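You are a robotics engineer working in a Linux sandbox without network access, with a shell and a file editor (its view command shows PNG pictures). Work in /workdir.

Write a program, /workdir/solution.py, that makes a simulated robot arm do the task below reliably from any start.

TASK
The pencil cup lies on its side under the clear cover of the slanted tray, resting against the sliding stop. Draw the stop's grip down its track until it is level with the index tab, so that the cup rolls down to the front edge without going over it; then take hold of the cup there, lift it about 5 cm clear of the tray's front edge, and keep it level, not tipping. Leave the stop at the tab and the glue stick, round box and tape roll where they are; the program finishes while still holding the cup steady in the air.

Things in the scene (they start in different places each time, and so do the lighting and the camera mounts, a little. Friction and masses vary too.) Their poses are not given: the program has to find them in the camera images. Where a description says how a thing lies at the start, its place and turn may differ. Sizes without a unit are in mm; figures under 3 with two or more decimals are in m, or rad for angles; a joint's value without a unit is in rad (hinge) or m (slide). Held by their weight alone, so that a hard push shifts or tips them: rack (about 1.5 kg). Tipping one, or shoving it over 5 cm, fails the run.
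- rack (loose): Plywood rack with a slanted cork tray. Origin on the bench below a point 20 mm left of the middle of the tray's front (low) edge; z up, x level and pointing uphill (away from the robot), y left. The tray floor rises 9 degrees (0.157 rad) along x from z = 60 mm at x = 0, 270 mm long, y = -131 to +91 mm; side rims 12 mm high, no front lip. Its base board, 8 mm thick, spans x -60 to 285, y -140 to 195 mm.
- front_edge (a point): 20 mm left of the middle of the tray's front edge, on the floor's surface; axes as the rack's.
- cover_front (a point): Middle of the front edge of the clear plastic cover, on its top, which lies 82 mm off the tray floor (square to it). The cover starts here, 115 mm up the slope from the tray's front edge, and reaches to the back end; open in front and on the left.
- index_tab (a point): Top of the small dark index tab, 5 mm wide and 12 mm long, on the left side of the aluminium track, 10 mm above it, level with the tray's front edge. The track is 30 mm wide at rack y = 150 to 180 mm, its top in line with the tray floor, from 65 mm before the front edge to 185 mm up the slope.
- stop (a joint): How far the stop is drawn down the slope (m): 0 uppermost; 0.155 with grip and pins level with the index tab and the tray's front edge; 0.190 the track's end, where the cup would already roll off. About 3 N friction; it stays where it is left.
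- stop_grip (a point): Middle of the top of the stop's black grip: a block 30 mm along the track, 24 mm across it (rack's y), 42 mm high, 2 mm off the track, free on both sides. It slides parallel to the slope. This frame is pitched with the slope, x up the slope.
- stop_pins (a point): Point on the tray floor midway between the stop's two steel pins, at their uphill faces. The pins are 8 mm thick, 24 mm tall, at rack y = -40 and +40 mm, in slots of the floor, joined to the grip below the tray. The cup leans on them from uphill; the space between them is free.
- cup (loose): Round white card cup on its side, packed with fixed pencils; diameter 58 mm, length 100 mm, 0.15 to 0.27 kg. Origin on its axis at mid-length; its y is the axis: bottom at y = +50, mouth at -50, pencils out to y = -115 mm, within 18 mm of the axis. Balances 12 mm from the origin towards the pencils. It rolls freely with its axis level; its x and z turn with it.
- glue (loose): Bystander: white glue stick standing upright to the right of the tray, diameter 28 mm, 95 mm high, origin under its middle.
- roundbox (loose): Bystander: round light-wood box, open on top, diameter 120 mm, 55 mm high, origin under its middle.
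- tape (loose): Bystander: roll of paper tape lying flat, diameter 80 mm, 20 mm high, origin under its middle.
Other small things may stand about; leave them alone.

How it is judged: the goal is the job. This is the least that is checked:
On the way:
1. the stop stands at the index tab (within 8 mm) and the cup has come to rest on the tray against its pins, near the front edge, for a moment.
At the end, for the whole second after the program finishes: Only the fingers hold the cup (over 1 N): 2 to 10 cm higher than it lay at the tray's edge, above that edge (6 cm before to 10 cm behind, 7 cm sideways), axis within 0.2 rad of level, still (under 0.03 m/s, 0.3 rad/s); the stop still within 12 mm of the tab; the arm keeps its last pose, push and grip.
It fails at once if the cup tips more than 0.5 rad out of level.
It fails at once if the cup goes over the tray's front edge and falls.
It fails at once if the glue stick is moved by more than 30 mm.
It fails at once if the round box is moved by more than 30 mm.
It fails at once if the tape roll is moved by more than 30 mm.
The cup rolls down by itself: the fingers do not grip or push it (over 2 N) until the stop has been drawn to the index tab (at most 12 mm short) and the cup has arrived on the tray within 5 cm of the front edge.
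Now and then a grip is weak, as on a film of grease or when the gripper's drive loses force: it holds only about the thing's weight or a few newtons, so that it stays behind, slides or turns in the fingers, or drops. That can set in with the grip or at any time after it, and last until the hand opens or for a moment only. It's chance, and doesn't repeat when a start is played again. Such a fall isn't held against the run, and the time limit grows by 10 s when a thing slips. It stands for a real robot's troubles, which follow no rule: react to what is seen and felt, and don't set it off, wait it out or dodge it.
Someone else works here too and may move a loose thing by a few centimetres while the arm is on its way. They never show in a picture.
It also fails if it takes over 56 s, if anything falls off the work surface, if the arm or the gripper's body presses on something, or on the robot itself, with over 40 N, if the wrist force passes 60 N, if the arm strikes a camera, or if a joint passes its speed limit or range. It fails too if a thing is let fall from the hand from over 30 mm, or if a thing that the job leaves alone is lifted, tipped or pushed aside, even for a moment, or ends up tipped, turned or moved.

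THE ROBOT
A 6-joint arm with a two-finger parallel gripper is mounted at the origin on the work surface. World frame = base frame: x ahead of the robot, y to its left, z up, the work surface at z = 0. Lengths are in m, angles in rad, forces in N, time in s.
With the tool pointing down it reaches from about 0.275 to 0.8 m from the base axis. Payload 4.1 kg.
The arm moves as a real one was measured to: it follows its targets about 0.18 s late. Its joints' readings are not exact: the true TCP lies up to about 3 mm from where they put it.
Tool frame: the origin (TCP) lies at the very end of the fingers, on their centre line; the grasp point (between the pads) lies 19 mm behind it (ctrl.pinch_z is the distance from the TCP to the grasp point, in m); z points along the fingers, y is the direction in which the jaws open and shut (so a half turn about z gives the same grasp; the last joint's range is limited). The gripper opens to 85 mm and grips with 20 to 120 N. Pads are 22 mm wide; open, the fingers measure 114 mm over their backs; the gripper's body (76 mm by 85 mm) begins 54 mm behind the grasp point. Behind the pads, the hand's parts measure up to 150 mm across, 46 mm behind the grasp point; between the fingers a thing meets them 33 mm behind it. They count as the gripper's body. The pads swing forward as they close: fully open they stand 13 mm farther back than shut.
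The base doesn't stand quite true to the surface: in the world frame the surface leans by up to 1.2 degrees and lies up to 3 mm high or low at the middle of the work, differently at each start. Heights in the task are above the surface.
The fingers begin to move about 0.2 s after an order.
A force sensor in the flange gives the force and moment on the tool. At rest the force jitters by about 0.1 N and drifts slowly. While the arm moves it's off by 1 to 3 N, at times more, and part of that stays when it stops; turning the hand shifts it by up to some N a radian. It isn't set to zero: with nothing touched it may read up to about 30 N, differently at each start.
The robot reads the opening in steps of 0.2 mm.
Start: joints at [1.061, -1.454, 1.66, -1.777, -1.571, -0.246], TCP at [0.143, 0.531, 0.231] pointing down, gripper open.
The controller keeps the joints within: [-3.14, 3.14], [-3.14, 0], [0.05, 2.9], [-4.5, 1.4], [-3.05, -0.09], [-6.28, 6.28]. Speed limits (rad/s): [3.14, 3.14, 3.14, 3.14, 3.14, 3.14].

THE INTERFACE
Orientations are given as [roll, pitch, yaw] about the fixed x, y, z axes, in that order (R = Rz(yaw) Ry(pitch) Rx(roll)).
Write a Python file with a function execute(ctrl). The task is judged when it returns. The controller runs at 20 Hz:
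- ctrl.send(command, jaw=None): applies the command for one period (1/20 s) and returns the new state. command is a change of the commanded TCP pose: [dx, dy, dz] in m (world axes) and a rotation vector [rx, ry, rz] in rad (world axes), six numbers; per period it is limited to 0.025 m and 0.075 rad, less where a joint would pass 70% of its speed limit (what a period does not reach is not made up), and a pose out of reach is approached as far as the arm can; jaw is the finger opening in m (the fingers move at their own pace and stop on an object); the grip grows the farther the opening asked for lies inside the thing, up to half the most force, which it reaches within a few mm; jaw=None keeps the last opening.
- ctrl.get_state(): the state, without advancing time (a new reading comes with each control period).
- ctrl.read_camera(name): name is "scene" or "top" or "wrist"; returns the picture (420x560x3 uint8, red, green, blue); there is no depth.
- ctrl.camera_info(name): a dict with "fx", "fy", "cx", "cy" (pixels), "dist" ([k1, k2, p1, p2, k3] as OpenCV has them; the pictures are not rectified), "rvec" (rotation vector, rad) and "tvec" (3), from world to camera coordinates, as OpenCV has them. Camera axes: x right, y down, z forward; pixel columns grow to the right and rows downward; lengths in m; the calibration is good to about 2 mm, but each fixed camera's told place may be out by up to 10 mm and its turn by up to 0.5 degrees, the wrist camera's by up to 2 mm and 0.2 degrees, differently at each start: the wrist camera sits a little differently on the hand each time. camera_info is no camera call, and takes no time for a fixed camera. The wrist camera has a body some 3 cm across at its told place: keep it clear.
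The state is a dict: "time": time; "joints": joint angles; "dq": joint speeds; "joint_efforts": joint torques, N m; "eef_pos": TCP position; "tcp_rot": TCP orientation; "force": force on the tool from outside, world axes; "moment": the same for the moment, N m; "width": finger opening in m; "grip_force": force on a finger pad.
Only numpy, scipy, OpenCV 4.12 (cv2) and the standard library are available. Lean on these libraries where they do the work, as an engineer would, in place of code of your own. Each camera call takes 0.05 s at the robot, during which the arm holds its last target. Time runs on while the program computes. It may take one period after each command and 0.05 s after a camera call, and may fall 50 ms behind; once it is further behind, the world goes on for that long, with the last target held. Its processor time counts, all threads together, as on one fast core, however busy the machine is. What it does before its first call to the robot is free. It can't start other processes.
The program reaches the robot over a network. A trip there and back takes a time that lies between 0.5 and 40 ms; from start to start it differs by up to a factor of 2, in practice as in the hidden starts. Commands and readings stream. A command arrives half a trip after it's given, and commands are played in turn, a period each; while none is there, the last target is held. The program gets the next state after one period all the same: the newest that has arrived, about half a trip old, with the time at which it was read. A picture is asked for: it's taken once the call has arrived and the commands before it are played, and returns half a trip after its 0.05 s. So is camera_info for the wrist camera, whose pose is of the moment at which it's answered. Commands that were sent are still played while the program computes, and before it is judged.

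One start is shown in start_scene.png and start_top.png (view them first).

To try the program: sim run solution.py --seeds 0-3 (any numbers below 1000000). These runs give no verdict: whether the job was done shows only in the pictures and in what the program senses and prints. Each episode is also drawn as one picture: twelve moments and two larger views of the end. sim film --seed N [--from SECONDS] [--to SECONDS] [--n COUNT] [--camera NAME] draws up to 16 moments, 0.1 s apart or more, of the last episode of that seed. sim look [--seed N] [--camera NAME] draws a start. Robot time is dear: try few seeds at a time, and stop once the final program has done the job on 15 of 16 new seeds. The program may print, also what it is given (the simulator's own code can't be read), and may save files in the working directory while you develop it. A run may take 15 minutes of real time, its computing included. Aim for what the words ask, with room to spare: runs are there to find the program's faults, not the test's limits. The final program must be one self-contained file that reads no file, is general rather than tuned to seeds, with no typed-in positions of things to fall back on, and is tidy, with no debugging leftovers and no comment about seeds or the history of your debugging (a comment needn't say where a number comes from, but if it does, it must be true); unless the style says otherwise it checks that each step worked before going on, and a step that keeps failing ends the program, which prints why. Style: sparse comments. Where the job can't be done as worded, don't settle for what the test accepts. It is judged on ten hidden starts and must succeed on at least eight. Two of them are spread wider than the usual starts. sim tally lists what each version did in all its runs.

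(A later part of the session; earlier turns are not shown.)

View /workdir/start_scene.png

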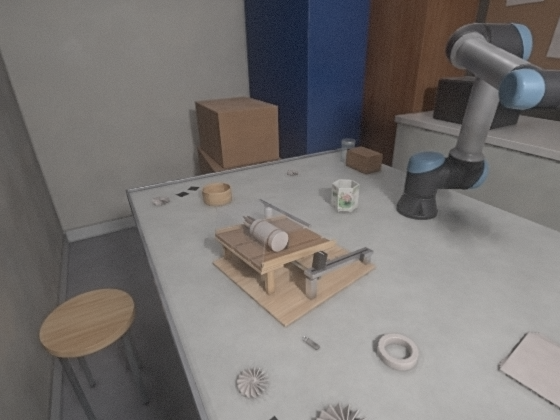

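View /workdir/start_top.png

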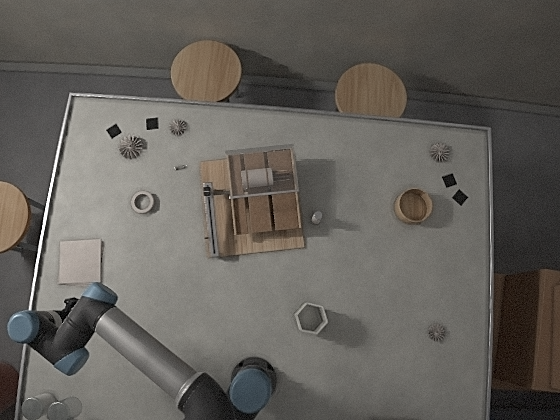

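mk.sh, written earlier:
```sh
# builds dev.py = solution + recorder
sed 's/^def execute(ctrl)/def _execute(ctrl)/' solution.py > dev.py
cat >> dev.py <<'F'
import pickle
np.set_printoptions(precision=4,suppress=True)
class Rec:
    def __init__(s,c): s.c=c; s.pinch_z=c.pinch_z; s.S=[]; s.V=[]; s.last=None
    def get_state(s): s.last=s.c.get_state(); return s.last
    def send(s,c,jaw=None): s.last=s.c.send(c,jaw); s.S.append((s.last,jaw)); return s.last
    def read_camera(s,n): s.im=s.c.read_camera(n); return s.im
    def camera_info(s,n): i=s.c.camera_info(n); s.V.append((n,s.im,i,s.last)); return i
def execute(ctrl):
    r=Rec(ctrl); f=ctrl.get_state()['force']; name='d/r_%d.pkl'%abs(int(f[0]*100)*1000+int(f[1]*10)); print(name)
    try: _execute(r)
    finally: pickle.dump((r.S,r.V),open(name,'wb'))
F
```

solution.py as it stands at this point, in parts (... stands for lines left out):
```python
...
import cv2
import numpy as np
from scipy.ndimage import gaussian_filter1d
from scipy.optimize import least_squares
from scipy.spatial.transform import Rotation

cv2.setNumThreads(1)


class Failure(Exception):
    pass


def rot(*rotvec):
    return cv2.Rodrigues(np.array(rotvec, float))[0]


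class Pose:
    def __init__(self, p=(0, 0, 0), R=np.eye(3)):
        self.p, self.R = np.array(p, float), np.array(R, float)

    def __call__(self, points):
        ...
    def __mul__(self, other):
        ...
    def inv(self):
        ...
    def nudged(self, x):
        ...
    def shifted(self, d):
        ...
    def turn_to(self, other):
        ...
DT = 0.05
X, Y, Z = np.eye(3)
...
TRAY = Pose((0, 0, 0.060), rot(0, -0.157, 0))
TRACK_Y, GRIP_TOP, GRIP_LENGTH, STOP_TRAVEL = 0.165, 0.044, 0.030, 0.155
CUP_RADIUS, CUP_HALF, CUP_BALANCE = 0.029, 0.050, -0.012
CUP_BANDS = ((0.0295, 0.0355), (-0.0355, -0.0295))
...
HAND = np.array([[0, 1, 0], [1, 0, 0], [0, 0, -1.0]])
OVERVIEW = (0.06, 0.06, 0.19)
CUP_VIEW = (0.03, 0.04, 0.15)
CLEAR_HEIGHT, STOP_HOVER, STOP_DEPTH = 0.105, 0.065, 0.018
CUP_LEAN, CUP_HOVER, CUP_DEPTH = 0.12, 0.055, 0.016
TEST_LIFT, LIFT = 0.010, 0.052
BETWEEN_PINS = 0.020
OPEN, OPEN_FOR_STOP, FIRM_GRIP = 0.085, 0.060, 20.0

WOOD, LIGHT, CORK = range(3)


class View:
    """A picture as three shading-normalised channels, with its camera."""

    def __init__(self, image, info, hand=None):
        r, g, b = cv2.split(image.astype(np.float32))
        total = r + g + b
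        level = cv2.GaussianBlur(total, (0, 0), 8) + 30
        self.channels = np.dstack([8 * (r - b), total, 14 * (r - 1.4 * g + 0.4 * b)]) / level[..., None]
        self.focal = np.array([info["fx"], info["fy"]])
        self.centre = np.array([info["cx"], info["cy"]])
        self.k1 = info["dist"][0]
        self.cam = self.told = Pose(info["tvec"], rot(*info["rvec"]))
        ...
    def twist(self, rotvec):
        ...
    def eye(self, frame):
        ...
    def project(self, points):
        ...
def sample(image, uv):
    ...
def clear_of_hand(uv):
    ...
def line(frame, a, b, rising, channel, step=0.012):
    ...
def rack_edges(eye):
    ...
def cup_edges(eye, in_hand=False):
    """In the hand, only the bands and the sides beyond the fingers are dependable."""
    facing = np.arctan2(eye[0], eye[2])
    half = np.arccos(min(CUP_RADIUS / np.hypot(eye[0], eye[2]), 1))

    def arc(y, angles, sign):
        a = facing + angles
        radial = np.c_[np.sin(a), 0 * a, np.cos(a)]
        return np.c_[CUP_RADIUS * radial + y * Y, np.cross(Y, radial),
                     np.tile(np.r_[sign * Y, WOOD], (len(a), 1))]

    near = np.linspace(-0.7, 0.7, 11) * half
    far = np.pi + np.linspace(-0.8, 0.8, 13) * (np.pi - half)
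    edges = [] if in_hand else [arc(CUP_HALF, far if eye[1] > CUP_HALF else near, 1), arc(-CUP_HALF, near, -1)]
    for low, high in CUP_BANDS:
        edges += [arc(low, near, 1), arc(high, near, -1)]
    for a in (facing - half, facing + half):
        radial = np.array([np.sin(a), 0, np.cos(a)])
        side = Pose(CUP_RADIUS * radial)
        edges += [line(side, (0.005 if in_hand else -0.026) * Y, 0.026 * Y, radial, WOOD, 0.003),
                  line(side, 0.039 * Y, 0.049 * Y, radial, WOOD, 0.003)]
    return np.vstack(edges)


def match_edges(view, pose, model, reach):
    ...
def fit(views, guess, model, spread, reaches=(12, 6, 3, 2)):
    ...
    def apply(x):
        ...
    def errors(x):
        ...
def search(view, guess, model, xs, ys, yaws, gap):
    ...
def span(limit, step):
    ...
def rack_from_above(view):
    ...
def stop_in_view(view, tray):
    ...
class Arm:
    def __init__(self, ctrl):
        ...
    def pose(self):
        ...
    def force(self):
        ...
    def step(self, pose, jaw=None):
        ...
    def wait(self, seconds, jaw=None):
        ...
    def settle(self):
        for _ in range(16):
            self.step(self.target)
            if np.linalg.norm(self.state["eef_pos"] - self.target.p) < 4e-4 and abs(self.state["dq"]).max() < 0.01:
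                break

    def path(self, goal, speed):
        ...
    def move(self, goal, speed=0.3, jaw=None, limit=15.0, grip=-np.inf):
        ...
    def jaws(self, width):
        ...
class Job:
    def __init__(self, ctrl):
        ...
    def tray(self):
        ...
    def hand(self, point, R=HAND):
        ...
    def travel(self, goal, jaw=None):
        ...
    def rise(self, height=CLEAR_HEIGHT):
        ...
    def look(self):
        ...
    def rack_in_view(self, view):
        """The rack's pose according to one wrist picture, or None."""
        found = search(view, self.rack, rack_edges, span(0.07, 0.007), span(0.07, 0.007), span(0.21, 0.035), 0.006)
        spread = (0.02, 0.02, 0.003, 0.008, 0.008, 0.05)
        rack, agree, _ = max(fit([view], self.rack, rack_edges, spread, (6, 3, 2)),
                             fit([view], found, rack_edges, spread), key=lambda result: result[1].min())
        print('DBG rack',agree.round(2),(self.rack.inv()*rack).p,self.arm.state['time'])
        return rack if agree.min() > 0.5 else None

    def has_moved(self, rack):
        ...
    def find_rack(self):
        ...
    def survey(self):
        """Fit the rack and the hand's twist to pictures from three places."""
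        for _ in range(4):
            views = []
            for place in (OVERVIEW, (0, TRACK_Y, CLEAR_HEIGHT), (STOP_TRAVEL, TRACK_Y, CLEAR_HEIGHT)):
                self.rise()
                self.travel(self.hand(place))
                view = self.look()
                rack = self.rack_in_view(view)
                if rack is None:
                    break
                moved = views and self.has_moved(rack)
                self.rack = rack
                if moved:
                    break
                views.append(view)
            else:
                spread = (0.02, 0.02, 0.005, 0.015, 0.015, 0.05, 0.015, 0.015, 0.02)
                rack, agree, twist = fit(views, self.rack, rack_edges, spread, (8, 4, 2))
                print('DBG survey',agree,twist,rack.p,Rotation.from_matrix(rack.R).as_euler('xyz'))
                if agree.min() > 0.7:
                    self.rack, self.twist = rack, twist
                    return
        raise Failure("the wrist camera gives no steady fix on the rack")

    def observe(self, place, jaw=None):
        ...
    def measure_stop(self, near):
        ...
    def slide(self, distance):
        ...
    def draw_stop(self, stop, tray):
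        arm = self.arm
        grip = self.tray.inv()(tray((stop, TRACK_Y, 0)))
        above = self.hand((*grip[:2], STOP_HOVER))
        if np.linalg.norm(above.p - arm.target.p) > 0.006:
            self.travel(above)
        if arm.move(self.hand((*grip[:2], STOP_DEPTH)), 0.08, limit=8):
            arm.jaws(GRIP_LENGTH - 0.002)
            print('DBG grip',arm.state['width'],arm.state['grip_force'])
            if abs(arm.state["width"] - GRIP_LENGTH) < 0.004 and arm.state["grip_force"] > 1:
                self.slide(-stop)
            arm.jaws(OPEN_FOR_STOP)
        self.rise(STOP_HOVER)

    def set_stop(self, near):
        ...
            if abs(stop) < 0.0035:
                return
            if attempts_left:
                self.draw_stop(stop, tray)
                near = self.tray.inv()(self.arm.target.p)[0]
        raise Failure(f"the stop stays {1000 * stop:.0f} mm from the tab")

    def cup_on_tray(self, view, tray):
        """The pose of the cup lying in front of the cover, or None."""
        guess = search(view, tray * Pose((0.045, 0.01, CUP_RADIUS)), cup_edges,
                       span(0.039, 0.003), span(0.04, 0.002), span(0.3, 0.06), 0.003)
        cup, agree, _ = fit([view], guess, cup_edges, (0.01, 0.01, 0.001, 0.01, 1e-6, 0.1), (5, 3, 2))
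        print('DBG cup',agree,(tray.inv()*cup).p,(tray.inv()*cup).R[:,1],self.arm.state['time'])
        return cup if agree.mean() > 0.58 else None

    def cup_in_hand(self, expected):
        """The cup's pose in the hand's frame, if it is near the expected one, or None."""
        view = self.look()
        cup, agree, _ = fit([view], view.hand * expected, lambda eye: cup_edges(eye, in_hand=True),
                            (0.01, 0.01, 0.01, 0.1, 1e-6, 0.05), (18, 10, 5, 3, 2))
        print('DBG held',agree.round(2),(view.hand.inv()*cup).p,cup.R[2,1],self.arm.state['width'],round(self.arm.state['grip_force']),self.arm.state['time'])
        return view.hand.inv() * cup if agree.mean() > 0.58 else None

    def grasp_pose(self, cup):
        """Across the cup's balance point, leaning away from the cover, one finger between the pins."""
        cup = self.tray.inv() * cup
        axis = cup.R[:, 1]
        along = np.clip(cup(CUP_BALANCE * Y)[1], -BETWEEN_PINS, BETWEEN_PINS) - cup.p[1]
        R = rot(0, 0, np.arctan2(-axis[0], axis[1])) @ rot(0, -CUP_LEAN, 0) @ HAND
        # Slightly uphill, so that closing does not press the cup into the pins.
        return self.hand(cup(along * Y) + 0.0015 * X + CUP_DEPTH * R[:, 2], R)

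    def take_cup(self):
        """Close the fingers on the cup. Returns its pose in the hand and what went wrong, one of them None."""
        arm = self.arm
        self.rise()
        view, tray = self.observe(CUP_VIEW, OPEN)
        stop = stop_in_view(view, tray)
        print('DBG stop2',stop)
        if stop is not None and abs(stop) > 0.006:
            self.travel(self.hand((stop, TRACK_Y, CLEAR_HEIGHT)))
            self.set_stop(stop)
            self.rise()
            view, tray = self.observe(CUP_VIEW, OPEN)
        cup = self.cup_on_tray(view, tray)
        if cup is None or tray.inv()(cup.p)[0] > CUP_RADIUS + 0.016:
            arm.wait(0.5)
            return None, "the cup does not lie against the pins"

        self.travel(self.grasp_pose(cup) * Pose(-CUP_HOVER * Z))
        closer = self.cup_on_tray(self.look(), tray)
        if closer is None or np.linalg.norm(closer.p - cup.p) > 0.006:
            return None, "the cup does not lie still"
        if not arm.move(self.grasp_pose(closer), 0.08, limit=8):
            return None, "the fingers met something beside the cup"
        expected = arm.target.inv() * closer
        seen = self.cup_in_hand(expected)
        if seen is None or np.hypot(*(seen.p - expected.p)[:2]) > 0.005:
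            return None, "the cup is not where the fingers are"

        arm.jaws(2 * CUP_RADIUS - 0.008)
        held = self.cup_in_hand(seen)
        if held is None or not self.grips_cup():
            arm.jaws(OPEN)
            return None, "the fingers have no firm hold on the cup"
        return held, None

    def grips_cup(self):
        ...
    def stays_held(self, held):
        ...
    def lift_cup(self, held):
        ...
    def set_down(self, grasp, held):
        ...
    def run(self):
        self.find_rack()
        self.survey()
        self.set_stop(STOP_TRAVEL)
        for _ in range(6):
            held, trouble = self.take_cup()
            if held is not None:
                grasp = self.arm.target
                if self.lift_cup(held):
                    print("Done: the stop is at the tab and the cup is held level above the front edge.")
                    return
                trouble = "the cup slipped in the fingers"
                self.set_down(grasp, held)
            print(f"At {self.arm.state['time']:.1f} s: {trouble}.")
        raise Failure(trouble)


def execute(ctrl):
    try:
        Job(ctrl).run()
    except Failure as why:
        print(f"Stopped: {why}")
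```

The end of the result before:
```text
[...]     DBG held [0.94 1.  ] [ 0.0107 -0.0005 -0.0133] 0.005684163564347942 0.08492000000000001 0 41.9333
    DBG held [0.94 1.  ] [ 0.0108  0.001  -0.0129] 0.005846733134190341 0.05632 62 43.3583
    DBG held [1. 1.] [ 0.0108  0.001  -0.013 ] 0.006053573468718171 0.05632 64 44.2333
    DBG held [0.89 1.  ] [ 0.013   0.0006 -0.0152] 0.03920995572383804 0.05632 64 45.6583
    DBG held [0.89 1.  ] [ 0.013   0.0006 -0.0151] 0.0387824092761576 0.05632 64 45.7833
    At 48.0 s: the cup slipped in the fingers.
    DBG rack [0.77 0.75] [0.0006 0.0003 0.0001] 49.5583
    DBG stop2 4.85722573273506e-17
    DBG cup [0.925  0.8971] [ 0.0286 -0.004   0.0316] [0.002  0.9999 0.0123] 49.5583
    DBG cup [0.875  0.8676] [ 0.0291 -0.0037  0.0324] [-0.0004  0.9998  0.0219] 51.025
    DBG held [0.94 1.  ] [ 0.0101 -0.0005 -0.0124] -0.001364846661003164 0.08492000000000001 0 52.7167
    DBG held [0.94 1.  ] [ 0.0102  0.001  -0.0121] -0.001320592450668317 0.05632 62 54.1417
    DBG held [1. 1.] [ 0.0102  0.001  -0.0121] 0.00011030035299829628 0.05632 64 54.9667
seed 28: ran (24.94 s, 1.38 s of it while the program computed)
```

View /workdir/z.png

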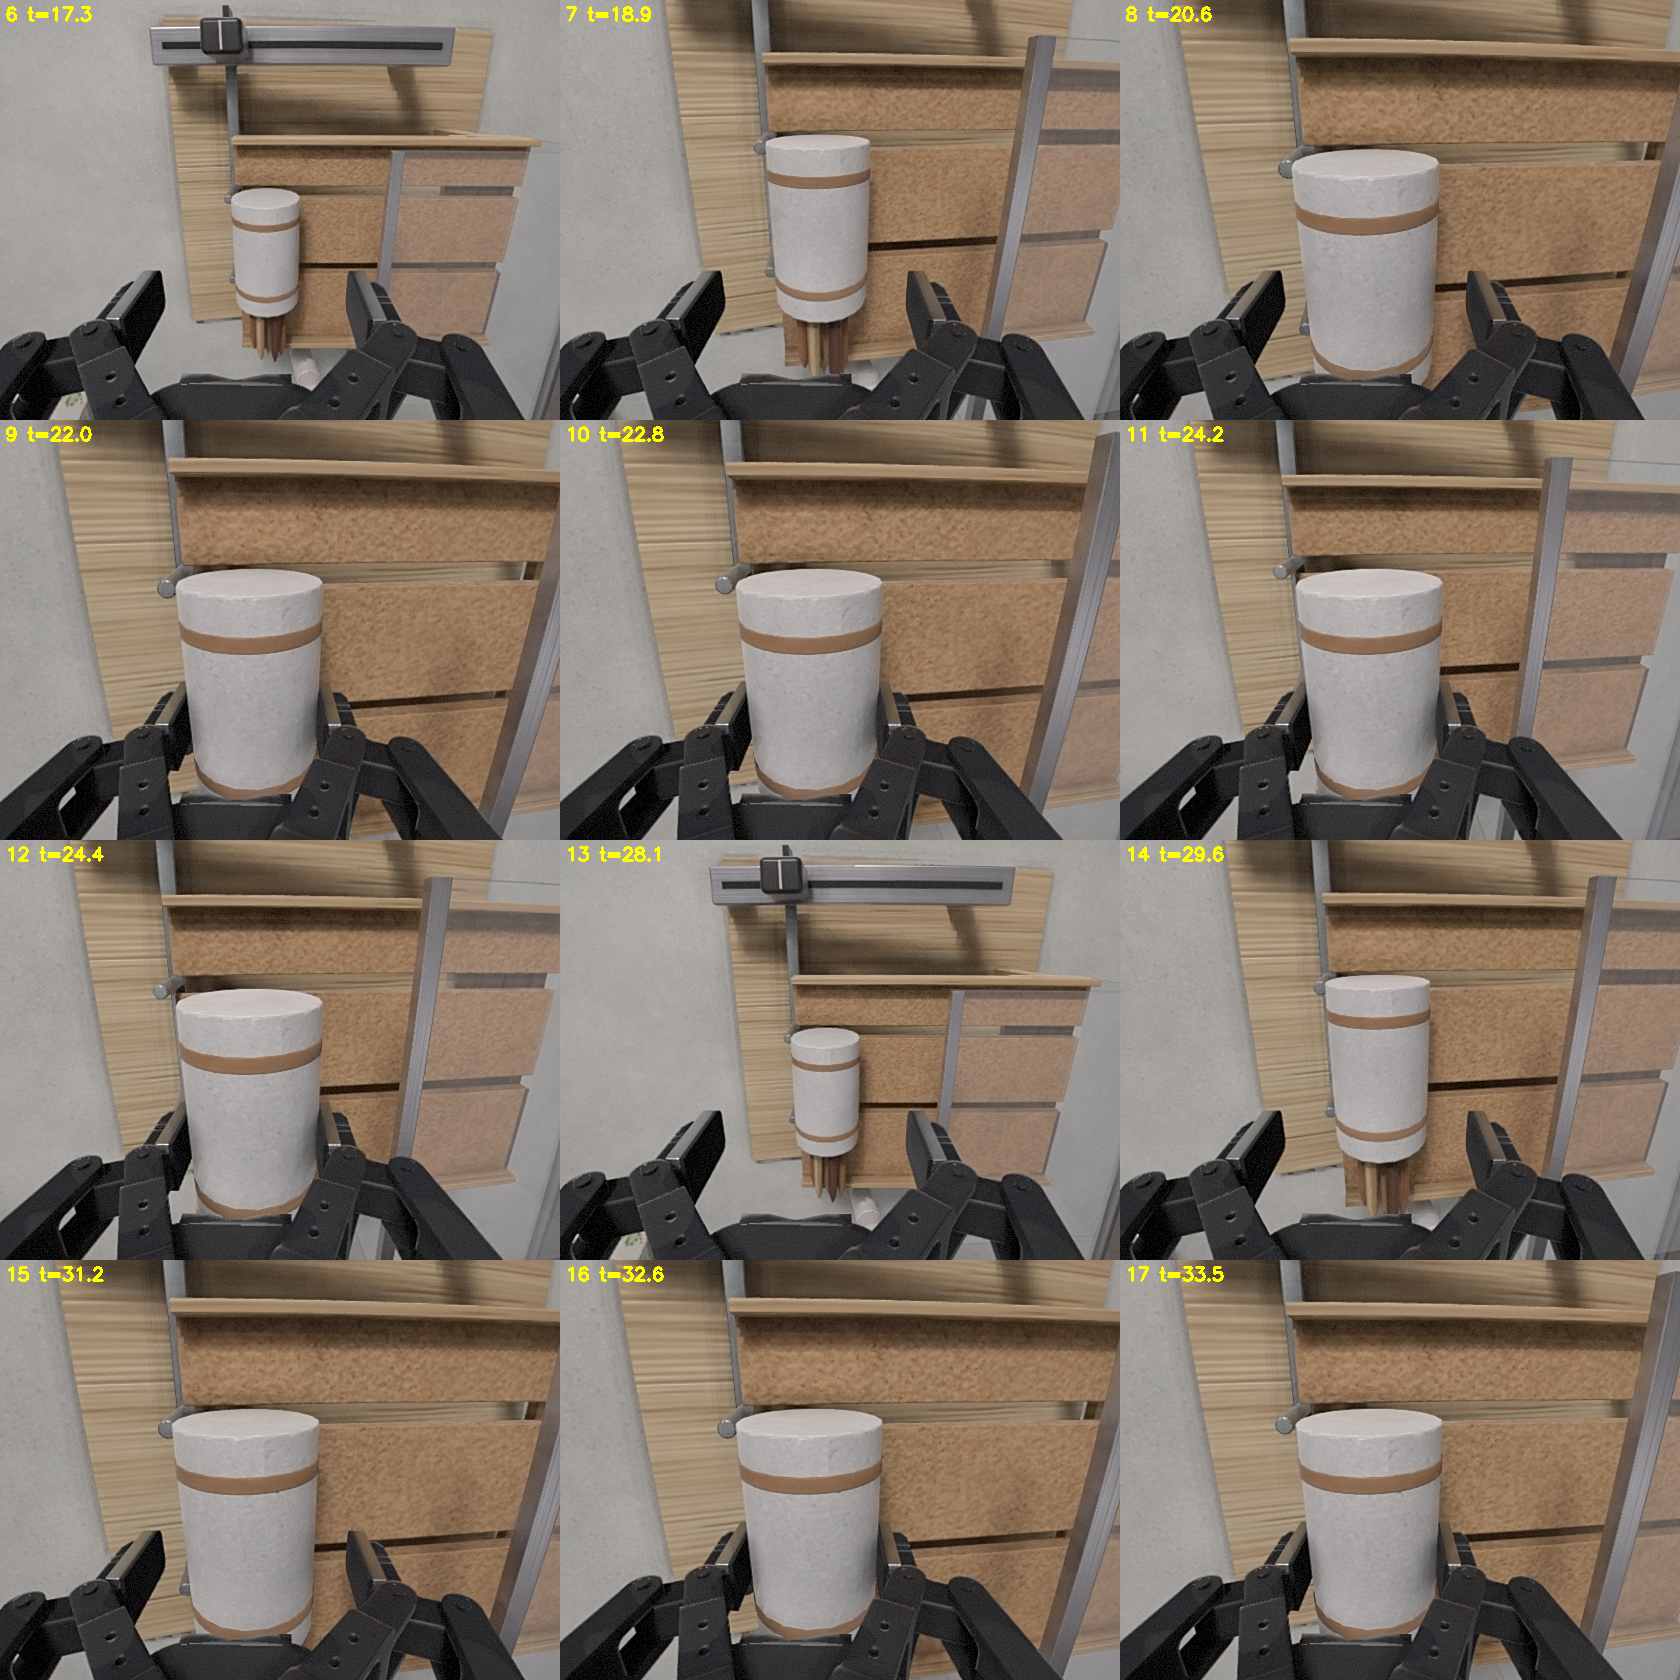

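```bash
cd /workdir; python3 -c "
import pickle,numpy as np
np.set_printoptions(precision=4,suppress=True)
for f,rs in (('331043',[(20.8,22),(27,29),(33.9,34.6)]),('161854',[(21,22.2)])):
  S,V=pickle.load(open(f'd/r_{f}.pkl','rb'))
  for a,b in rs:
    print(f); L=[x for x in S if a<x[0]['time']<b]; f0=L[0][0]['force']
    for s,j in L: print('%.2f'%s['time'],s['eef_pos'][2].round(4),(s['force']-f0).round(1),'%.4f %.1f'%(s['width'],s['grip_force']),j)"
```

```text
331043
20.84 0.0762 [0. 0. 0.] 0.0849 0.0 0.05
20.89 0.0762 [-0.2  0.1 -0.2] 0.0849 0.0 0.05
20.94 0.0762 [ 0.1 -0.4 -0.1] 0.0816 0.0 0.05
20.99 0.0762 [0.  0.1 0.3] 0.0750 0.0 0.05
21.04 0.0762 [-0.2 -0.2 -0.5] 0.0682 0.0 0.05
21.09 0.0762 [-0.2 -0.2 -0.1] 0.0609 0.0 None
21.14 0.0766 [-3.6  1.9 11.5] 0.0565 60.8 None
21.19 0.0767 [-3.   1.3  8.4] 0.0563 61.6 None
21.24 0.0767 [-2.9  1.   8.2] 0.0563 61.6 None
21.29 0.0767 [-3.1  1.3  8.1] 0.0563 61.7 None
21.34 0.0766 [0.5 0.1 4.1] 0.0563 63.0 None
21.39 0.0765 [ 0.5  0.2 -1.7] 0.0572 26.4 None
21.44 0.0763 [ 0.9 -0.3 -0.4] 0.0576 9.5 None
21.57 0.0763 [ 0.9 -0.3  0.1] 0.0576 8.0 0.085
21.62 0.0763 [ 0.7 -0.4  0.2] 0.0576 8.0 0.085
21.67 0.0763 [ 0.6 -0.5  0.2] 0.0576 8.0 0.085
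21.72 0.0763 [ 0.4 -0.3  0.4] 0.0576 7.9 0.085
21.77 0.0763 [-1.  -0.2 -0.1] 0.0612 0.0 0.085
21.82 0.0762 [-0.6 -0.2 -0.4] 0.0682 0.0 0.085
21.87 0.0762 [-0.9 -0.1 -0.1] 0.0750 0.0 0.085
21.92 0.0762 [-0.7  0.1 -0.3] 0.0816 0.0 None
21.97 0.0762 [-0.9 -0.1  0.2] 0.0849 0.0 None
331043
27.05 0.0761 [0. 0. 0.] 0.0849 0.0 0.05
27.10 0.0761 [-0.  -0.1 -0.3] 0.0849 0.0 0.05
27.15 0.0761 [ 0.1  0.2 -0.5] 0.0816 0.0 0.05
27.20 0.0761 [-0.   0.  -0.2] 0.0750 0.0 0.05
27.25 0.0761 [-0.   0.2 -0.5] 0.0682 0.0 0.05
27.30 0.0761 [-0.4  0.3 -0.2] 0.0609 0.0 None
27.35 0.0765 [-3.5  2.  11.4] 0.0565 60.9 None
27.40 0.0766 [-3.3  1.5  7.9] 0.0563 61.6 None
27.45 0.0766 [-3.1  1.1  7.7] 0.0563 61.7 None
27.50 0.0766 [-2.9  1.1  8. ] 0.0563 61.7 None
27.55 0.0766 [-2.6  1.1  7.6] 0.0563 61.7 None
27.60 0.0766 [-3.   1.4  7.6] 0.0563 61.7 None
27.65 0.0766 [0.1 0.4 4. ] 0.0563 63.0 None
27.70 0.0764 [ 1.2  0.1 -0.5] 0.0572 26.1 None
27.82 0.0763 [1.  0.2 0.7] 0.0574 17.2 None
27.88 0.0763 [ 0.8 -0.4 -0.2] 0.0574 17.1 None
27.93 0.0763 [ 1.1  0.  -0.9] 0.0574 17.0 None
28.06 0.0763 [ 0.   0.4 -0.2] 0.0574 17.1 None
28.11 0.0763 [-0.4  0.3  0.5] 0.0574 17.1 None
28.16 0.0763 [-0.9  0.4  0.7] 0.0574 17.1 None
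28.21 0.0763 [-1.5  0.5  0.3] 0.0574 17.1 None
28.26 0.0766 [-5.   1.   5.5] 0.0563 61.9 None
28.31 0.0767 [-4.8  0.9  6.1] 0.0563 61.9 None
28.36 0.0768 [-4.2  0.7  4.8] 0.0563 62.1 0.085
28.41 0.0768 [-1.9  0.7  2.5] 0.0563 62.7 0.085
28.46 0.0768 [-0.1  0.8  0.6] 0.0563 63.1 0.085
28.51 0.0768 [-0.4  1.   1.1] 0.0563 63.2 0.085
28.56 0.0767 [-0.3  0.8 -0.8] 0.0598 0.0 0.085
28.61 0.0766 [-0.3  1.  -0.9] 0.0669 0.0 0.085
28.66 0.0766 [-0.2  1.  -0.9] 0.0739 0.0 0.085
28.71 0.0766 [-0.1  0.8 -1.1] 0.0805 0.0 None
28.76 0.0766 [-0.4  1.1 -1. ] 0.0847 0.0 None
28.81 0.0766 [-0.2  0.8 -0.9] 0.0849 0.0 None
28.86 0.0766 [ 0.   0.8 -1.2] 0.0849 0.0 None
28.91 0.0766 [ 0.   0.8 -0.7] 0.0849 0.0 None
28.96 0.0767 [ 0.1  0.7 -1.3] 0.0849 0.0 None
331043
33.94 0.0761 [0. 0. 0.] 0.0849 0.0 0.05
33.99 0.0761 [-0.1  0.1 -0.2] 0.0849 0.0 0.05
34.04 0.0761 [-0.2  0.1 -0.3] 0.0816 0.0 0.05
34.09 0.0761 [-0.3  0.1  0.2] 0.0750 0.0 0.05
34.14 0.0761 [-0.1  0.1 -0.2] 0.0682 0.0 0.05
34.19 0.0761 [-0.3 -0.1  0.1] 0.0609 0.0 None
34.24 0.0765 [-3.5  1.5 11.5] 0.0565 60.9 None
34.29 0.0765 [-3.   0.9  8.1] 0.0563 61.6 None
34.34 0.0766 [-2.9  0.5  7.8] 0.0563 61.7 None
34.39 0.0766 [-2.7  0.7  7.6] 0.0563 61.7 None
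34.44 0.0766 [-2.7  0.6  7.5] 0.0563 61.7 None
34.49 0.0766 [-2.6  0.5  7.9] 0.0563 61.7 None
34.54 0.0766 [-2.8  0.7  8. ] 0.0563 61.7 None
34.59 0.0766 [-2.9  0.8  7.7] 0.0563 61.7 None
161854
21.02 0.0806 [0. 0. 0.] 0.0849 0.0 0.05
21.07 0.0806 [-0.3  0.2 -0.3] 0.0849 0.0 0.05
21.12 0.0806 [-0.4  0.1 -0.3] 0.0849 0.0 0.05
21.17 0.0806 [-0.1  0.1 -0.2] 0.0816 0.0 0.05
21.22 0.0806 [ 0.   0.2 -0.3] 0.0750 0.0 0.05
21.27 0.0806 [-0.2 -0.  -0.2] 0.0682 0.0 0.05
21.32 0.0806 [-0.3 -0.  -0.4] 0.0609 0.0 None
21.37 0.0809 [-0.6  1.4  8.3] 0.0563 61.6 None
21.42 0.081 [-1.3  0.8  5.7] 0.0563 62.2 None
21.47 0.081 [-1.1  0.6  5.3] 0.0563 62.2 None
21.52 0.081 [-1.1  0.6  5.3] 0.0563 62.2 None
21.57 0.081 [-1.   0.7  5.4] 0.0563 62.2 None
21.62 0.081 [-0.6  0.7  4.4] 0.0563 62.3 None
21.67 0.0809 [-0.1  0.2 -1.9] 0.0572 26.2 None
21.72 0.0807 [ 1.  -0.3 -0.5] 0.0576 12.1 None
21.86 0.0807 [ 0.6 -0.2 -0.2] 0.0576 10.6 0.085
21.91 0.0807 [ 0.6 -0.5 -0.2] 0.0576 10.6 0.085
21.96 0.0807 [ 0.8 -0.1  0. ] 0.0576 10.6 0.085
22.01 0.0807 [ 0.5 -0.3  0.1] 0.0576 10.6 0.085
22.06 0.0806 [-0.4 -0.1 -0.7] 0.0612 0.0 0.085
22.11 0.0806 [-0.1 -0.1 -1. ] 0.0682 0.0 0.085
22.16 0.0806 [ 0.2 -0.3 -0.9] 0.0750 0.0 0.085
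```

```bash
cd /workdir; python3 - <<'E'
s=open('solution.py').read()
def rep(a,b):
    global s
    assert s.count(a)==1,a
    s=s.replace(a,b)
rep('''class Failure(Exception):
    pass
''','''class Failure(Exception):
    """Ends the program."""


class Setback(Exception):
    """Worth another try."""
''')
rep('''    """In the hand, only the bands and the sides beyond the fingers are dependable."""
''','''    """Bands, uphill side and, on the tray, the ends. The downhill side merges with the stop's grey bar."""
''')
i=s.index("    for a in (facing - half"); j=s.index("    return np.vstack(edges)")
s=s[:i]+'''    radial = np.array([np.sin(facing + half), 0, np.cos(facing + half)])
    side = Pose(CUP_RADIUS * radial)
    edges += [line(side, (0.005 if in_hand else -0.026) * Y, 0.026 * Y, radial, WOOD, 0.002),
              line(side, 0.039 * Y, 0.049 * Y, radial, WOOD, 0.002)]
'''+s[j:]
rep('''            if np.linalg.norm(self.state["eef_pos"] - self.target.p) < 4e-4 and abs(self.state["dq"]).max() < 0.01:
                break
''','''            if np.linalg.norm(self.state["eef_pos"] - self.target.p) < 0.002 and abs(self.state["dq"]).max() < 0.007:
                return
        # The controller drops motion that it cannot make, so count on from where the arm is.
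        self.target = self.pose()
''')
rep("""WOOD, LIGHT, CORK = range(3)
""","""WOOD, LIGHT, CORK = range(3)

# How far a fit may stray from its guess: x, y, z, turns about them, and for SURVEY the hand's twist.
FIXED = 1e-6
RACK_SPREAD = (0.02, 0.02, 0.003, 0.008, 0.008, 0.05)
SURVEY_SPREAD = (0.02, 0.02, 0.005, 0.015, 0.015, 0.05, 0.015, 0.015, 0.02)
LYING_SPREAD = (0.01, 0.01, FIXED, FIXED, FIXED, 0.05)
HELD_SPREAD = (FIXED, 0.01, 0.01, 0.1, FIXED, FIXED)
""")
rep("and for SURVEY the hand's","and in the survey the hand's")
rep("        spread = (0.02, 0.02, 0.003, 0.008, 0.008, 0.05)\n","")
rep("self.rack, rack_edges, spread, (6, 3, 2))","self.rack, rack_edges, RACK_SPREAD, (6, 3, 2))")
rep("found, rack_edges, spread)","found, rack_edges, RACK_SPREAD)")
rep("                spread = (0.02, 0.02, 0.005, 0.015, 0.015, 0.05, 0.015, 0.015, 0.02)\n","")
rep("rack_edges, spread, (8, 4, 2))","rack_edges, SURVEY_SPREAD, (8, 4, 2))")
i=s.index("    def cup_on_tray"); j=s.index("    def grasp_pose")
s=s[:i]+'''    def cup_on_tray(self, view, tray):
        """The pose of the cup lying in front of the cover, or None."""
        guess = search(view, tray * Pose((0.045, 0.01, CUP_RADIUS)), cup_edges,
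                       span(0.039, 0.003), span(0.04, 0.002), span(0.3, 0.06), 0.003)
        cup, agree, _ = fit([view], guess, cup_edges, LYING_SPREAD, (8, 4, 2))
        print('DBG cup',agree,(tray.inv()*cup).p,(tray.inv()*cup).R[:,1],self.arm.state['time'])
        return cup if agree.mean() > 0.6 else None

    def cup_in_hand(self, expected, spread):
        """The cup's pose in the hand's frame, if it is near the expected one, or None."""
        view = self.look()
        cup, agree, _ = fit([view], view.hand * expected, lambda eye: cup_edges(eye, in_hand=True),
                            spread, (18, 10, 5, 3, 2))
        print('DBG held',agree.round(2),(view.hand.inv()*cup).p,round(cup.R[2,1],3),round(self.arm.state['width'],4),round(self.arm.state['grip_force']),self.arm.state['time'])
        return view.hand.inv() * cup if agree.mean() > 0.6 else None

'''+s[j:]
i=s.index("    def take_cup"); j=s.index("def execute")
s=s[:i]+'''    def approach_cup(self):
        """Bring the open fingers round the cup. Returns the hand's pose and the cup's pose in the hand."""
        arm = self.arm
        self.rise()
        view, tray = self.observe(CUP_VIEW, OPEN)
        stop = stop_in_view(view, tray)
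        print('DBG stop2',stop)
        if stop is not None and abs(stop) > 0.006:
            self.travel(self.hand((stop, TRACK_Y, CLEAR_HEIGHT)))
            self.set_stop(stop)
            self.rise()
            view, tray = self.observe(CUP_VIEW, OPEN)
        cup = self.cup_on_tray(view, tray)
        if cup is None or tray.inv()(cup.p)[0] > CUP_RADIUS + 0.016:
            arm.wait(0.5)
            raise Setback("the cup does not lie against the pins")

        self.travel(self.grasp_pose(cup) * Pose(-CUP_HOVER * Z))
        closer = self.cup_on_tray(self.look(), tray)
        if closer is None or np.linalg.norm(closer.p - cup.p) > 0.006:
            raise Setback("the cup does not lie still")
        grasp = self.grasp_pose(closer)
        if not arm.move(grasp, 0.08, limit=8):
            raise Setback("the fingers met something beside the cup")
        lying = grasp.inv() * closer
        if not self.straddles(grasp, lying):
            raise Setback("the cup is not where the fingers are")
        return grasp, lying

    def straddles(self, grasp, lying):
        """Finish a short way to the grasp pose and check that the cup lies there as it was measured."""
        if np.linalg.norm(self.arm.target.p - grasp.p) > 0.016 or not self.arm.move(grasp, 0.04, limit=8):
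            return False
        seen = self.cup_in_hand(lying, LYING_SPREAD)
        return seen is not None and np.linalg.norm(seen.p - lying.p) < 0.0035

    def grips_cup(self):
        state = self.arm.state
        return abs(state["width"] - 2 * CUP_RADIUS) < 0.005 and state["grip_force"] > FIRM_GRIP

    def stays_held(self, held):
        now = self.cup_in_hand(held, HELD_SPREAD)
        return (now is not None and self.grips_cup() and np.linalg.norm(now.p - held.p) < 0.004
                and abs((self.arm.pose() * now).R[2, 1]) < 0.1)

    def lift_cup(self, grasp, lying):
        """Grip, then lift in two stages, watching for slip."""
        arm = self.arm
        arm.jaws(CUP_SQUEEZE)
        held = self.cup_in_hand(lying, LYING_SPREAD)
        if held is None or not self.grips_cup():
            arm.jaws(OPEN)
            raise Setback("the fingers have no firm hold on the cup")
        # A little uphill as well, so that a dropped cup lands behind the pins.
        for height, uphill, speed in ((TEST_LIFT, 0.002, 0.04), (LIFT, 0.006, 0.07)):
            goal = grasp.shifted(height * Z + uphill * self.rack.R[:, 0])
            if not (arm.move(goal, speed, limit=25, grip=FIRM_GRIP) and self.stays_held(held)):
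                break
        else:
            arm.wait(0.3)
            if self.stays_held(held):
                return
        self.set_down(grasp, held)
        raise Setback("the grip on the cup weakened or slipped")

    def set_down(self, grasp, held):
        """Lower the cup on to the tray, if it is still in the fingers, and let go."""
        arm, normal = self.arm, self.tray.R[:, 2]
        now = self.cup_in_hand(held, HELD_SPREAD)
        if arm.state["grip_force"] > TOUCH:
            if now is None:
                most, least = 0.020, 0.0
            else:
                ends = np.outer((-CUP_HALF, CUP_HALF), Y)
                sunk = max(((grasp * held)(ends) - (grasp * now)(ends)) @ normal)
                most, least = max(sunk, 0) + 0.003, max(sunk, 0)
            height = max((arm.target.p - grasp.p) @ normal, 0)
            back = grasp.shifted(0.001 * self.tray.R[:, 0])
            if arm.move(back.shifted(min(most, height) * normal), 0.08, limit=8, grip=TOUCH):
                arm.move(back.shifted(min(least, height) * normal), 0.015, limit=6, grip=TOUCH)
        arm.jaws(OPEN)

    def run(self):
        self.find_rack()
        self.survey()
        self.set_stop(STOP_TRAVEL)
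        grasp = None
        for _ in range(7):
            try:
                if grasp is None or not self.straddles(*grasp):
                    grasp = None
                    grasp = self.approach_cup()
                self.lift_cup(*grasp)
                print("Done: the stop is at the tab and the cup is held level above the front edge.")
                return
            except Setback as why:
                trouble = str(why)
                print(f"At {self.arm.state['time']:.1f} s: {trouble}.")
        raise Failure(trouble)


'''+s[j:]
rep("""                    grasp = None
                    grasp = self""","                    grasp = self")
rep("OPEN, OPEN_FOR_STOP, FIRM_GRIP = 0.085, 0.060, 20.0","OPEN, OPEN_FOR_STOP, CUP_SQUEEZE = 0.085, 0.060, 0.050\nTOUCH, FIRM_GRIP = 0.5, 20.0")
rep('arm.state["grip_force"] > 1:','arm.state["grip_force"] > TOUCH:')
open('solution.py','w').write(s)
E
cat > t8.py <<'E'
exec(open('t6.py').read().split('for f in')[0])
for f in sorted(glob.glob('d/r_*')):
    St,V=pickle.load(open(f,'rb')); vs=[mk(e) for e in V[:12]]
    J=Job.__new__(Job); J.arm=A; J.rack=rack_from_above(vs[0]); J.rack=J.rack_in_view(vs[1])
    J.rack,a,tw=fit(vs[1:4],J.rack,rack_edges,SURVEY_SPREAD,(8,4,2))
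    for v in vs: v.twist(tw)
    tray=J.rack_in_view(vs[6])*TRAY; c1=J.cup_on_tray(vs[6],tray); c2=J.cup_on_tray(vs[7],tray)
    m=lambda e:cup_edges(e,True); R=(18,10,5,3,2)
    print(f[4:],(tray.inv()*c1).p*1e3,(c2.p-c1.p)*1e3,'%.3f'%(tray.inv()*c2).R[0,1],'%.2f'%fit([vs[7]],c2,cup_edges,LYING_SPREAD)[1].mean(),end=' |')
    ly=vs[8].hand.inv()*c2
    for v in vs[8:10]:
        c,a,_=fit([v],v.hand*ly,m,LYING_SPREAD,R); h=v.hand.inv()*c; print(' %.2f/%.1f'%(a.mean(),1e3*np.linalg.norm(h.p-ly.p)),end='')
    print(' |',end='')
    for v in vs[10:12]:
        if V[vs.index(v)][3]['grip_force']<20: continue
        c,a,_=fit([v],v.hand*h,m,HELD_SPREAD,R); print(' %.2f/%.1f/%.3f'%(a.mean(),1e3*np.linalg.norm((v.hand.inv()*c).p-h.p),c.R[2,1]),end='')
    print(' |',end='')
    for d in ([0,0,.005,0,0,0],[0,0,.011,0,0,0],[0,0,0,.15,0,0],[0,0,0,-.15,0,0]):
        c3,a,_=fit([v],c.nudged(d),m,HELD_SPREAD,R); print(' %.2f/%.1f'%(a.mean(),1e3*np.linalg.norm(c3.p-c.p)),end='')
    print()
E
python3 t8.py
```

```text
1002947.pkl [27.9  1.1 29. ] [0.3 0.2 0. ] -0.001 0.98 | 1.00/0.4 1.00/1.2 | 1.00/0.3/-0.017 1.00/0.3/-0.017 | 1.00/0.0 1.00/0.0 1.00/0.0 1.00/0.0
1149087.pkl [28.8  2.7 29. ] [0.4 0.2 0.1] 0.003 0.99 | 1.00/0.5 1.00/2.1 | 1.00/0.3/-0.018 1.00/0.3/-0.019 | 1.00/0.0 1.00/0.0 1.00/0.0 1.00/0.0
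1155893.pkl [28.2 -1.3 29. ] [1.4 0.4 0.2] 0.002 0.97 | 0.97/0.7 0.93/1.4 | 0.97/0.1/-0.019 1.00/0.1/-0.019 | 1.00/0.0 1.00/0.0 1.00/0.0 1.00/0.0
1323859.pkl [27.9 -1.5 29. ] [ 1.1 -0.   0.2] 0.001 0.97 | 1.00/0.5 1.00/1.4 | 1.00/0.2/-0.024 1.00/0.2/-0.024 | 1.00/0.0 1.00/0.0 1.00/0.0 1.00/0.0
1388911.pkl [28.4 -5.5 29. ] [ 1.5 -0.   0.2] 0.001 0.95 | 1.00/0.7 1.00/2.1 | 1.00/0.4/-0.013 1.00/0.3/-0.013 | 1.00/0.0 1.00/0.0 1.00/0.0 1.00/0.0
161854.pkl [27.2  5.5 29. ] [0.6 0.1 0.1] 0.000 0.95 | 1.00/0.6 1.00/0.4 | | 1.00/1.1 1.00/1.1 1.00/1.1 1.00/1.1
1668908.pkl [27.1  4.4 29. ] [1.3 0.3 0.2] 0.004 0.97 | 0.95/0.5 0.97/1.1 | 0.91/1.0/0.022 0.98/2.7/0.040 | 0.98/0.1 0.98/0.1 0.98/0.1 0.98/0.0
1978958.pkl [28. -5. 29.] [1.  0.2 0.2] 0.001 0.96 | 1.00/0.6 1.00/1.4 | 1.00/0.2/-0.022 1.00/0.4/-0.020 | 1.00/0.0 1.00/0.0 1.00/0.0 1.00/0.0
2408850.pkl [28.6 -3.7 29. ] [1.  0.1 0.1] 0.002 0.96 | 1.00/0.7 1.00/1.5 | 1.00/0.2/-0.014 0.97/0.2/-0.016 | 0.97/0.0 0.97/0.0 0.97/0.0 0.97/0.0
258830.pkl [27.2  3.6 29. ] [0.2 0.3 0. ] -0.002 0.98 | 1.00/0.5 1.00/0.7 | 1.00/0.1/-0.003 1.00/0.5/0.002 | 1.00/0.0 1.00/0.0 1.00/0.0 1.00/0.0
331043.pkl [26.6  4.2 29. ] [0.5 0.  0.1] 0.002 0.98 | 0.96/0.4 0.96/0.4 | | 1.00/0.3 1.00/0.3 1.00/0.3 1.00/0.3
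396036.pkl [26.7  2.2 29. ] [0.7 0.4 0.1] 0.002 0.99 | 1.00/0.6 1.00/0.6 | 1.00/0.1/0.012 1.00/0.3/0.007 | 1.00/0.0 1.00/0.0 1.00/0.0 1.00/0.0
460596.pkl [29.  1. 29.] [1.1 0.1 0.1] 0.004 0.97 | 1.00/0.7 1.00/2.6 | 1.00/0.3/-0.006 1.00/0.3/-0.009 | 1.00/0.0 1.00/0.0 1.00/0.0 1.00/0.0
525030.pkl [29.  -6.1 29. ] [1.4 0.2 0.2] 0.001 0.93 | 1.00/0.5 1.00/1.9 | 1.00/0.1/0.005 1.00/0.4/0.009 | 1.00/0.0 1.00/0.0 1.00/0.0 1.00/0.0
604308.pkl [26.7  2.1 29. ] [ 0.8 -0.1  0.1] 0.002 0.97 | 1.00/0.5 1.00/0.4 | 1.00/0.1/0.000 1.00/0.1/0.002 | 1.00/0.0 1.00/0.0 1.00/0.0 1.00/0.0
745230.pkl [28.2  1.7 29. ] [1.  0.2 0.1] -0.000 0.97 | 1.00/0.6 1.00/1.5 | 1.00/0.3/-0.013 1.00/0.3/-0.013 | 1.00/0.0 1.00/0.0 1.00/0.0 1.00/0.0
760192.pkl [28.4  4.1 29. ] [0.8 0.2 0.1] 0.002 0.99 | 1.00/0.4 0.97/0.6 | 1.00/1.9/0.009 1.00/2.5/0.014 | 1.00/0.1 1.00/0.1 1.00/0.1 1.00/0.0
```

```bash
cd /workdir; python3 - <<'E'
s=open('solution.py').read()
def rep(a,b):
    global s
    assert s.count(a)==1,a
    s=s.replace(a,b)
i=s.index("    def stays_held"); j=s.index("    def set_down")
s=s[:i]+'''    def still_held(self, held, slip):
        """The cup's pose in the hand if it is gripped, level and within slip of held, or None."""
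        now = self.cup_in_hand(held, HELD_SPREAD)
        if now is None or not self.grips_cup() or np.linalg.norm(now.p - held.p) > slip:
            return None
        return now if abs((self.arm.pose() * now).R[2, 1]) < 0.1 else None

    def carry_up(self, grasp, held):
        """Lift in two stages and check the hold; a little uphill too, so that a dropped cup lands behind the pins."""
        for height, uphill, speed in ((TEST_LIFT, 0.002, 0.04), (LIFT, 0.006, 0.07)):
            goal = grasp.shifted(height * Z + uphill * self.rack.R[:, 0])
            if not self.arm.move(goal, speed, limit=25, grip=FIRM_GRIP):
                return False
            now = self.still_held(held, 0.0055)
            if now is None:
                return False
        self.arm.wait(0.3)
        return self.still_held(now, 0.0015) is not None

    def lift_cup(self, grasp, lying):
        self.arm.jaws(CUP_SQUEEZE)
        held = self.cup_in_hand(lying, LYING_SPREAD)
        if held is None or not self.grips_cup():
            self.arm.jaws(OPEN)
            raise Setback("the fingers have no firm hold on the cup")
        if not self.carry_up(grasp, held):
            self.set_down(grasp, held)
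            raise Setback("the grip on the cup weakened or slipped")

'''+s[j:]
open('solution.py','w').write(s)
E
sh mk.sh
cat > inj.txt <<'E'
class Inj(Rec):
    def __init__(s,c): Rec.__init__(s,c); s.z0=None; s.n=0; s.done=False; s.j=None; s.off=np.zeros(3); s.k=0
    def send(s,c,jaw=None):
        if jaw is not None: s.j=jaw
        j=s.j; L=s.last; fake=False
        if j==0.05 and s.z0 is None: s.z0=L['eef_pos'][2]
        if s.z0 is not None and j==0.085: s.done=True
        if MODE=='drop' and not s.done and s.z0 and (s.n or L['eef_pos'][2]>s.z0+.047) and s.n<6: s.n+=1; j=.061
        if MODE=='behind' and not s.done and s.z0 and (s.n or (L['grip_force']>50 and c[2]>1e-5)): s.n=1; j=.0585; fake=True
        c=np.array(c)
        if MODE=='shift':
            for t0,d in ((6.2,[.025,.02,0]),(17.5,[-.03,-.015,0])):
                if t0<L['time'] and s.k<(8 if t0<10 else 16): s.k+=1; c[:3]+=np.array(d)/8; s.off+=np.array(d)/8; break
        st=dict(Rec.send(s,c,j)); s.hist=getattr(s,'hist',[np.zeros(3)]*4)+[s.off.copy()]; st['eef_pos']=st['eef_pos']-s.hist[-5]
        if fake: st['grip_force']=62.; st['width']=.0565
        return st
    def camera_info(s,n):
        i=dict(Rec.camera_info(s,n)); i['tvec']=i['tvec']+rot(*i['rvec'])@s.off; return i
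Rec_=Rec
def execute(ctrl):
    r=Inj(ctrl); r.get_state()
    try: _execute(r)
    finally: pickle.dump((r.S,r.V),open('d/i_%s.pkl'%MODE,'wb'))
E
for m in drop behind shift; do (cat dev.py; echo "MODE='$m'"; cat inj.txt) > inj_$m.py; done
sim run inj_drop.py --seeds 27; sim run inj_behind.py --seeds 31 | grep -v "DBG rack"; sim run inj_shift.py --seeds 32
```

```text
seed 27: ran (33.93 s, 2.15 s of it while the program computed)
  peaks (forces smoothed over 0.04 s; joint_speed as a share of its limit): {'wrist_N': 7.03, 'joint_speed': 0.31}
  printed:
    DBG rack [0.98 0.97] [-0.0064  0.0167  0.0009] 3.3583
    DBG rack [0.97 1.  ] [-0.002  -0.0015 -0.0016] 4.775
    DBG rack [1. 1.] [ 0.0003  0.0015 -0.0011] 6.25
    DBG survey [0.9823 0.9843] [ 0.0112 -0.011  -0.0092] [0.4528 0.0181 0.0017] [ 0.008  -0.0025 -0.0935]
    DBG rack [1. 1.] [ 0.001  -0.0002 -0.0025] 7.3417
    DBG stop 0.14650000000000019 7.3417
    DBG grip 0.02926 57.005717754364014
    DBG give [ 0.      0.     -0.0017]
    DBG rack [0.88 0.89] [ 0.0004  0.     -0.0004] 15.4583
    DBG stop 0.0010000000000000495 15.4583
    DBG rack [0.76 0.75] [ 0.0004  0.0003 -0.0001] 17.4417
    DBG stop2 4.85722573273506e-17
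    DBG cup [1.     0.8529] [ 0.0289 -0.006   0.029 ] [-0.  1. -0.] 17.4417
    DBG cup [1.     0.8676] [ 0.0302 -0.0057  0.029 ] [ 0.0014  1.     -0.    ] 18.9833
    DBG held [1. 1.] [ 0.0126 -0.001  -0.016 ] 0.01 0.0849 0 20.6833
    DBG held [1. 1.] [ 0.0127  0.0009 -0.0158] 0.01 0.0563 62 21.3583
    DBG held [1. 1.] [ 0.0128  0.0009 -0.0159] 0.009 0.0563 61 22.2333
    DBG held [0.33 0.43] [ 0.0078 -0.     -0.0089] -0.303 0.0609 0 23.5583
    DBG held [0.76 0.24] [-0.0118 -0.0054  0.0324] 0.249 0.0609 0 23.6833
    At 24.5 s: the grip on the cup weakened or slipped.
    DBG rack [0.73 0.76] [0.0004 0.0003 0.    ] 25.9583
    DBG stop2 -0.0004999999999999519
    DBG cup [1.     0.8088] [ 0.0278 -0.007   0.029 ] [ 0.0031  1.     -0.    ] 25.9583
    DBG cup [1.     0.8676] [ 0.0293 -0.0068  0.029 ] [ 0.0015  1.     -0.    ] 27.4667
    DBG held [1. 1.] [ 0.0126 -0.001  -0.016 ] 0.01 0.0849 0 29.1583
    DBG held [1. 1.] [ 0.0128  0.0009 -0.0158] 0.009 0.0563 62 29.8333
    DBG held [1. 1.] [ 0.0127  0.0009 -0.0157] 0.007 0.0563 64 30.7083
    DBG held [1. 1.] [ 0.0127  0.0009 -0.0158] 0.008 0.0563 64 32.0833
    DBG held [1. 1.] [ 0.0127  0.0009 -0.0157] 0.008 0.0563 64 32.5083
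    Done: the stop is at the tab and the cup is held level above the front edge.
seed 27 drawn, picture: /workdir/pics/film_29_27.png
1 run
seed 31: ran (31.69 s, 1.06 s of it while the program computed)
  peaks (forces smoothed over 0.04 s; joint_speed as a share of its limit): {'wrist_N': 6.46, 'joint_speed': 0.3}
  printed:
    DBG survey [0.9569 1.    ] [ 0.0097 -0.0098 -0.013 ] [ 0.5369 -0.0079  0.002 ] [ 0.0013 -0.0146 -0.0175]
    DBG stop 0.1490000000000002 7.65
    DBG grip 0.02926 56.07373058795929
    DBG give [ 0.      0.     -0.0014]
    DBG stop 0.0010000000000000495 15.3083
    DBG stop2 0.000500000000000049
    DBG cup [1.     0.9118] [ 0.0292 -0.0056  0.029 ] [-0.0008  1.     -0.    ] 17.2
    DBG cup [1.     0.9559] [ 0.0301 -0.0052  0.029 ] [ 0.0008  1.     -0.    ] 18.5667
    DBG held [1. 1.] [ 0.0126 -0.0012 -0.016 ] 0.001 0.0849 0 20.1917
    DBG held [1. 1.] [ 0.0127  0.0015 -0.0157] 0.001 0.0563 62 20.875
    DBG held [1. 1.] [ 0.0141  0.0006 -0.0084] 0.022 0.0565 62 21.7083
    DBG held [1.   0.97] [ 0.0141  0.0006 -0.0084] 0.023 0.0565 62 21.8417
    At 23.6 s: the grip on the cup weakened or slipped.
    DBG held [1. 1.] [ 0.0126 -0.0016 -0.0161] 0.001 0.0849 0 24.275
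    DBG held [1. 1.] [ 0.0128  0.0012 -0.0157] 0.001 0.0563 62 24.95
    DBG held [1. 1.] [ 0.0126  0.0012 -0.016 ] -0.0 0.0576 8 25.1833
    At 26.4 s: the grip on the cup weakened or slipped.
    DBG held [1. 1.] [ 0.0125 -0.0013 -0.016 ] 0.001 0.0849 0 26.9667
    DBG held [1. 1.] [ 0.0126  0.0016 -0.0157] 0.001 0.0563 63 27.65
    DBG held [1. 1.] [ 0.0126  0.0016 -0.0157] -0.002 0.0563 64 28.4833
    DBG held [1. 1.] [ 0.0127  0.0016 -0.0158] -0.001 0.0563 64 29.8667
    DBG held [1. 1.] [ 0.0127  0.0016 -0.0158] -0.0 0.0563 64 30.3
    Done: the stop is at the tab and the cup is held level above the front edge.
seed 31 drawn, picture: /workdir/pics/film_30_31.png
1 run
seed 32: ran (41.65 s, 2.8 s of it while the program computed)
  peaks (forces smoothed over 0.04 s; joint_speed as a share of its limit): {'wrist_N': 7.98, 'joint_speed': 0.32}
  printed:
    DBG rack [0.96 1.  ] [ 0.0015 -0.013   0.0007] 3.55
    DBG rack [0.94 1.  ] [-0.0016 -0.0016 -0.0012] 4.975
    DBG rack [1.   0.97] [-0.0227 -0.0206 -0.0017] 7.0083
    DBG rack [0.96 1.  ] [ 0.0017 -0.0004  0.0034] 8.6083
    DBG rack [0.97 1.  ] [-0.0018 -0.0017 -0.0019] 10.0083
    DBG rack [1. 1.] [-0.0001  0.0025  0.0004] 11.575
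    DBG survey [0.9714 1.    ] [ 0.0043 -0.0087 -0.0146] [ 0.4003 -0.0784  0.0017] [-0.0055 -0.0042 -0.0929]
    DBG rack [1. 1.] [ 0.0004 -0.0001 -0.0009] 12.7333
    DBG stop 0.1485000000000002 12.7333
    DBG grip 0.02926 55.35449266433716
    DBG give [ 0.      0.0006 -0.0021]
    DBG rack [0.96 0.88] [0.0054 0.0008 0.0001] 20.85
    DBG stop -0.003999999999999955 20.85
    DBG grip 0.02904 53.738168478012085
    DBG give [ 0.      0.     -0.0002]
    DBG rack [0.96 0.88] [0.0072 0.0009 0.0006] 25.0
    DBG rack [0.84 0.88] [ 0.0002 -0.0001  0.0002] 27.0583
    DBG stop -0.003999999999999955 27.0583
    DBG grip 0.02904 54.33373510837555
    DBG give [0. 0. 0.]
    DBG rack [0.96 0.91] [0.0002 0.0002 0.0007] 31.525
    DBG stop -0.0009999999999999523 31.525
    DBG rack [0.78 0.72] [0.0009 0.0003 0.0001] 33.4917
    DBG stop2 -0.001999999999999953
    DBG cup [1.     0.9265] [0.0268 0.0052 0.029 ] [-0.0009  1.     -0.    ] 33.4917
    DBG cup [1.     0.9706] [0.0274 0.0054 0.029 ] [ 0.0039  1.     -0.    ] 35.0583
    DBG held [0.93 1.  ] [ 0.0124 -0.0014 -0.0161] -0.004 0.0849 0 36.875
    DBG held [0.93 1.  ] [ 0.0125 -0.0004 -0.0159] -0.004 0.0563 62 37.55
    DBG held [0.87 1.  ] [ 0.0124 -0.0004 -0.0159] -0.007 0.0563 64 38.375
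    DBG held [1. 1.] [ 0.0125 -0.0004 -0.016 ] -0.005 0.0563 64 39.8
    DBG held [1. 1.] [ 0.0125 -0.0004 -0.016 ] -0.005 0.0563 64 40.225
    Done: the stop is at the tab and the cup is held level above the front edge.
seed 32 drawn, picture: /workdir/pics/film_31_32.png
1 run
```

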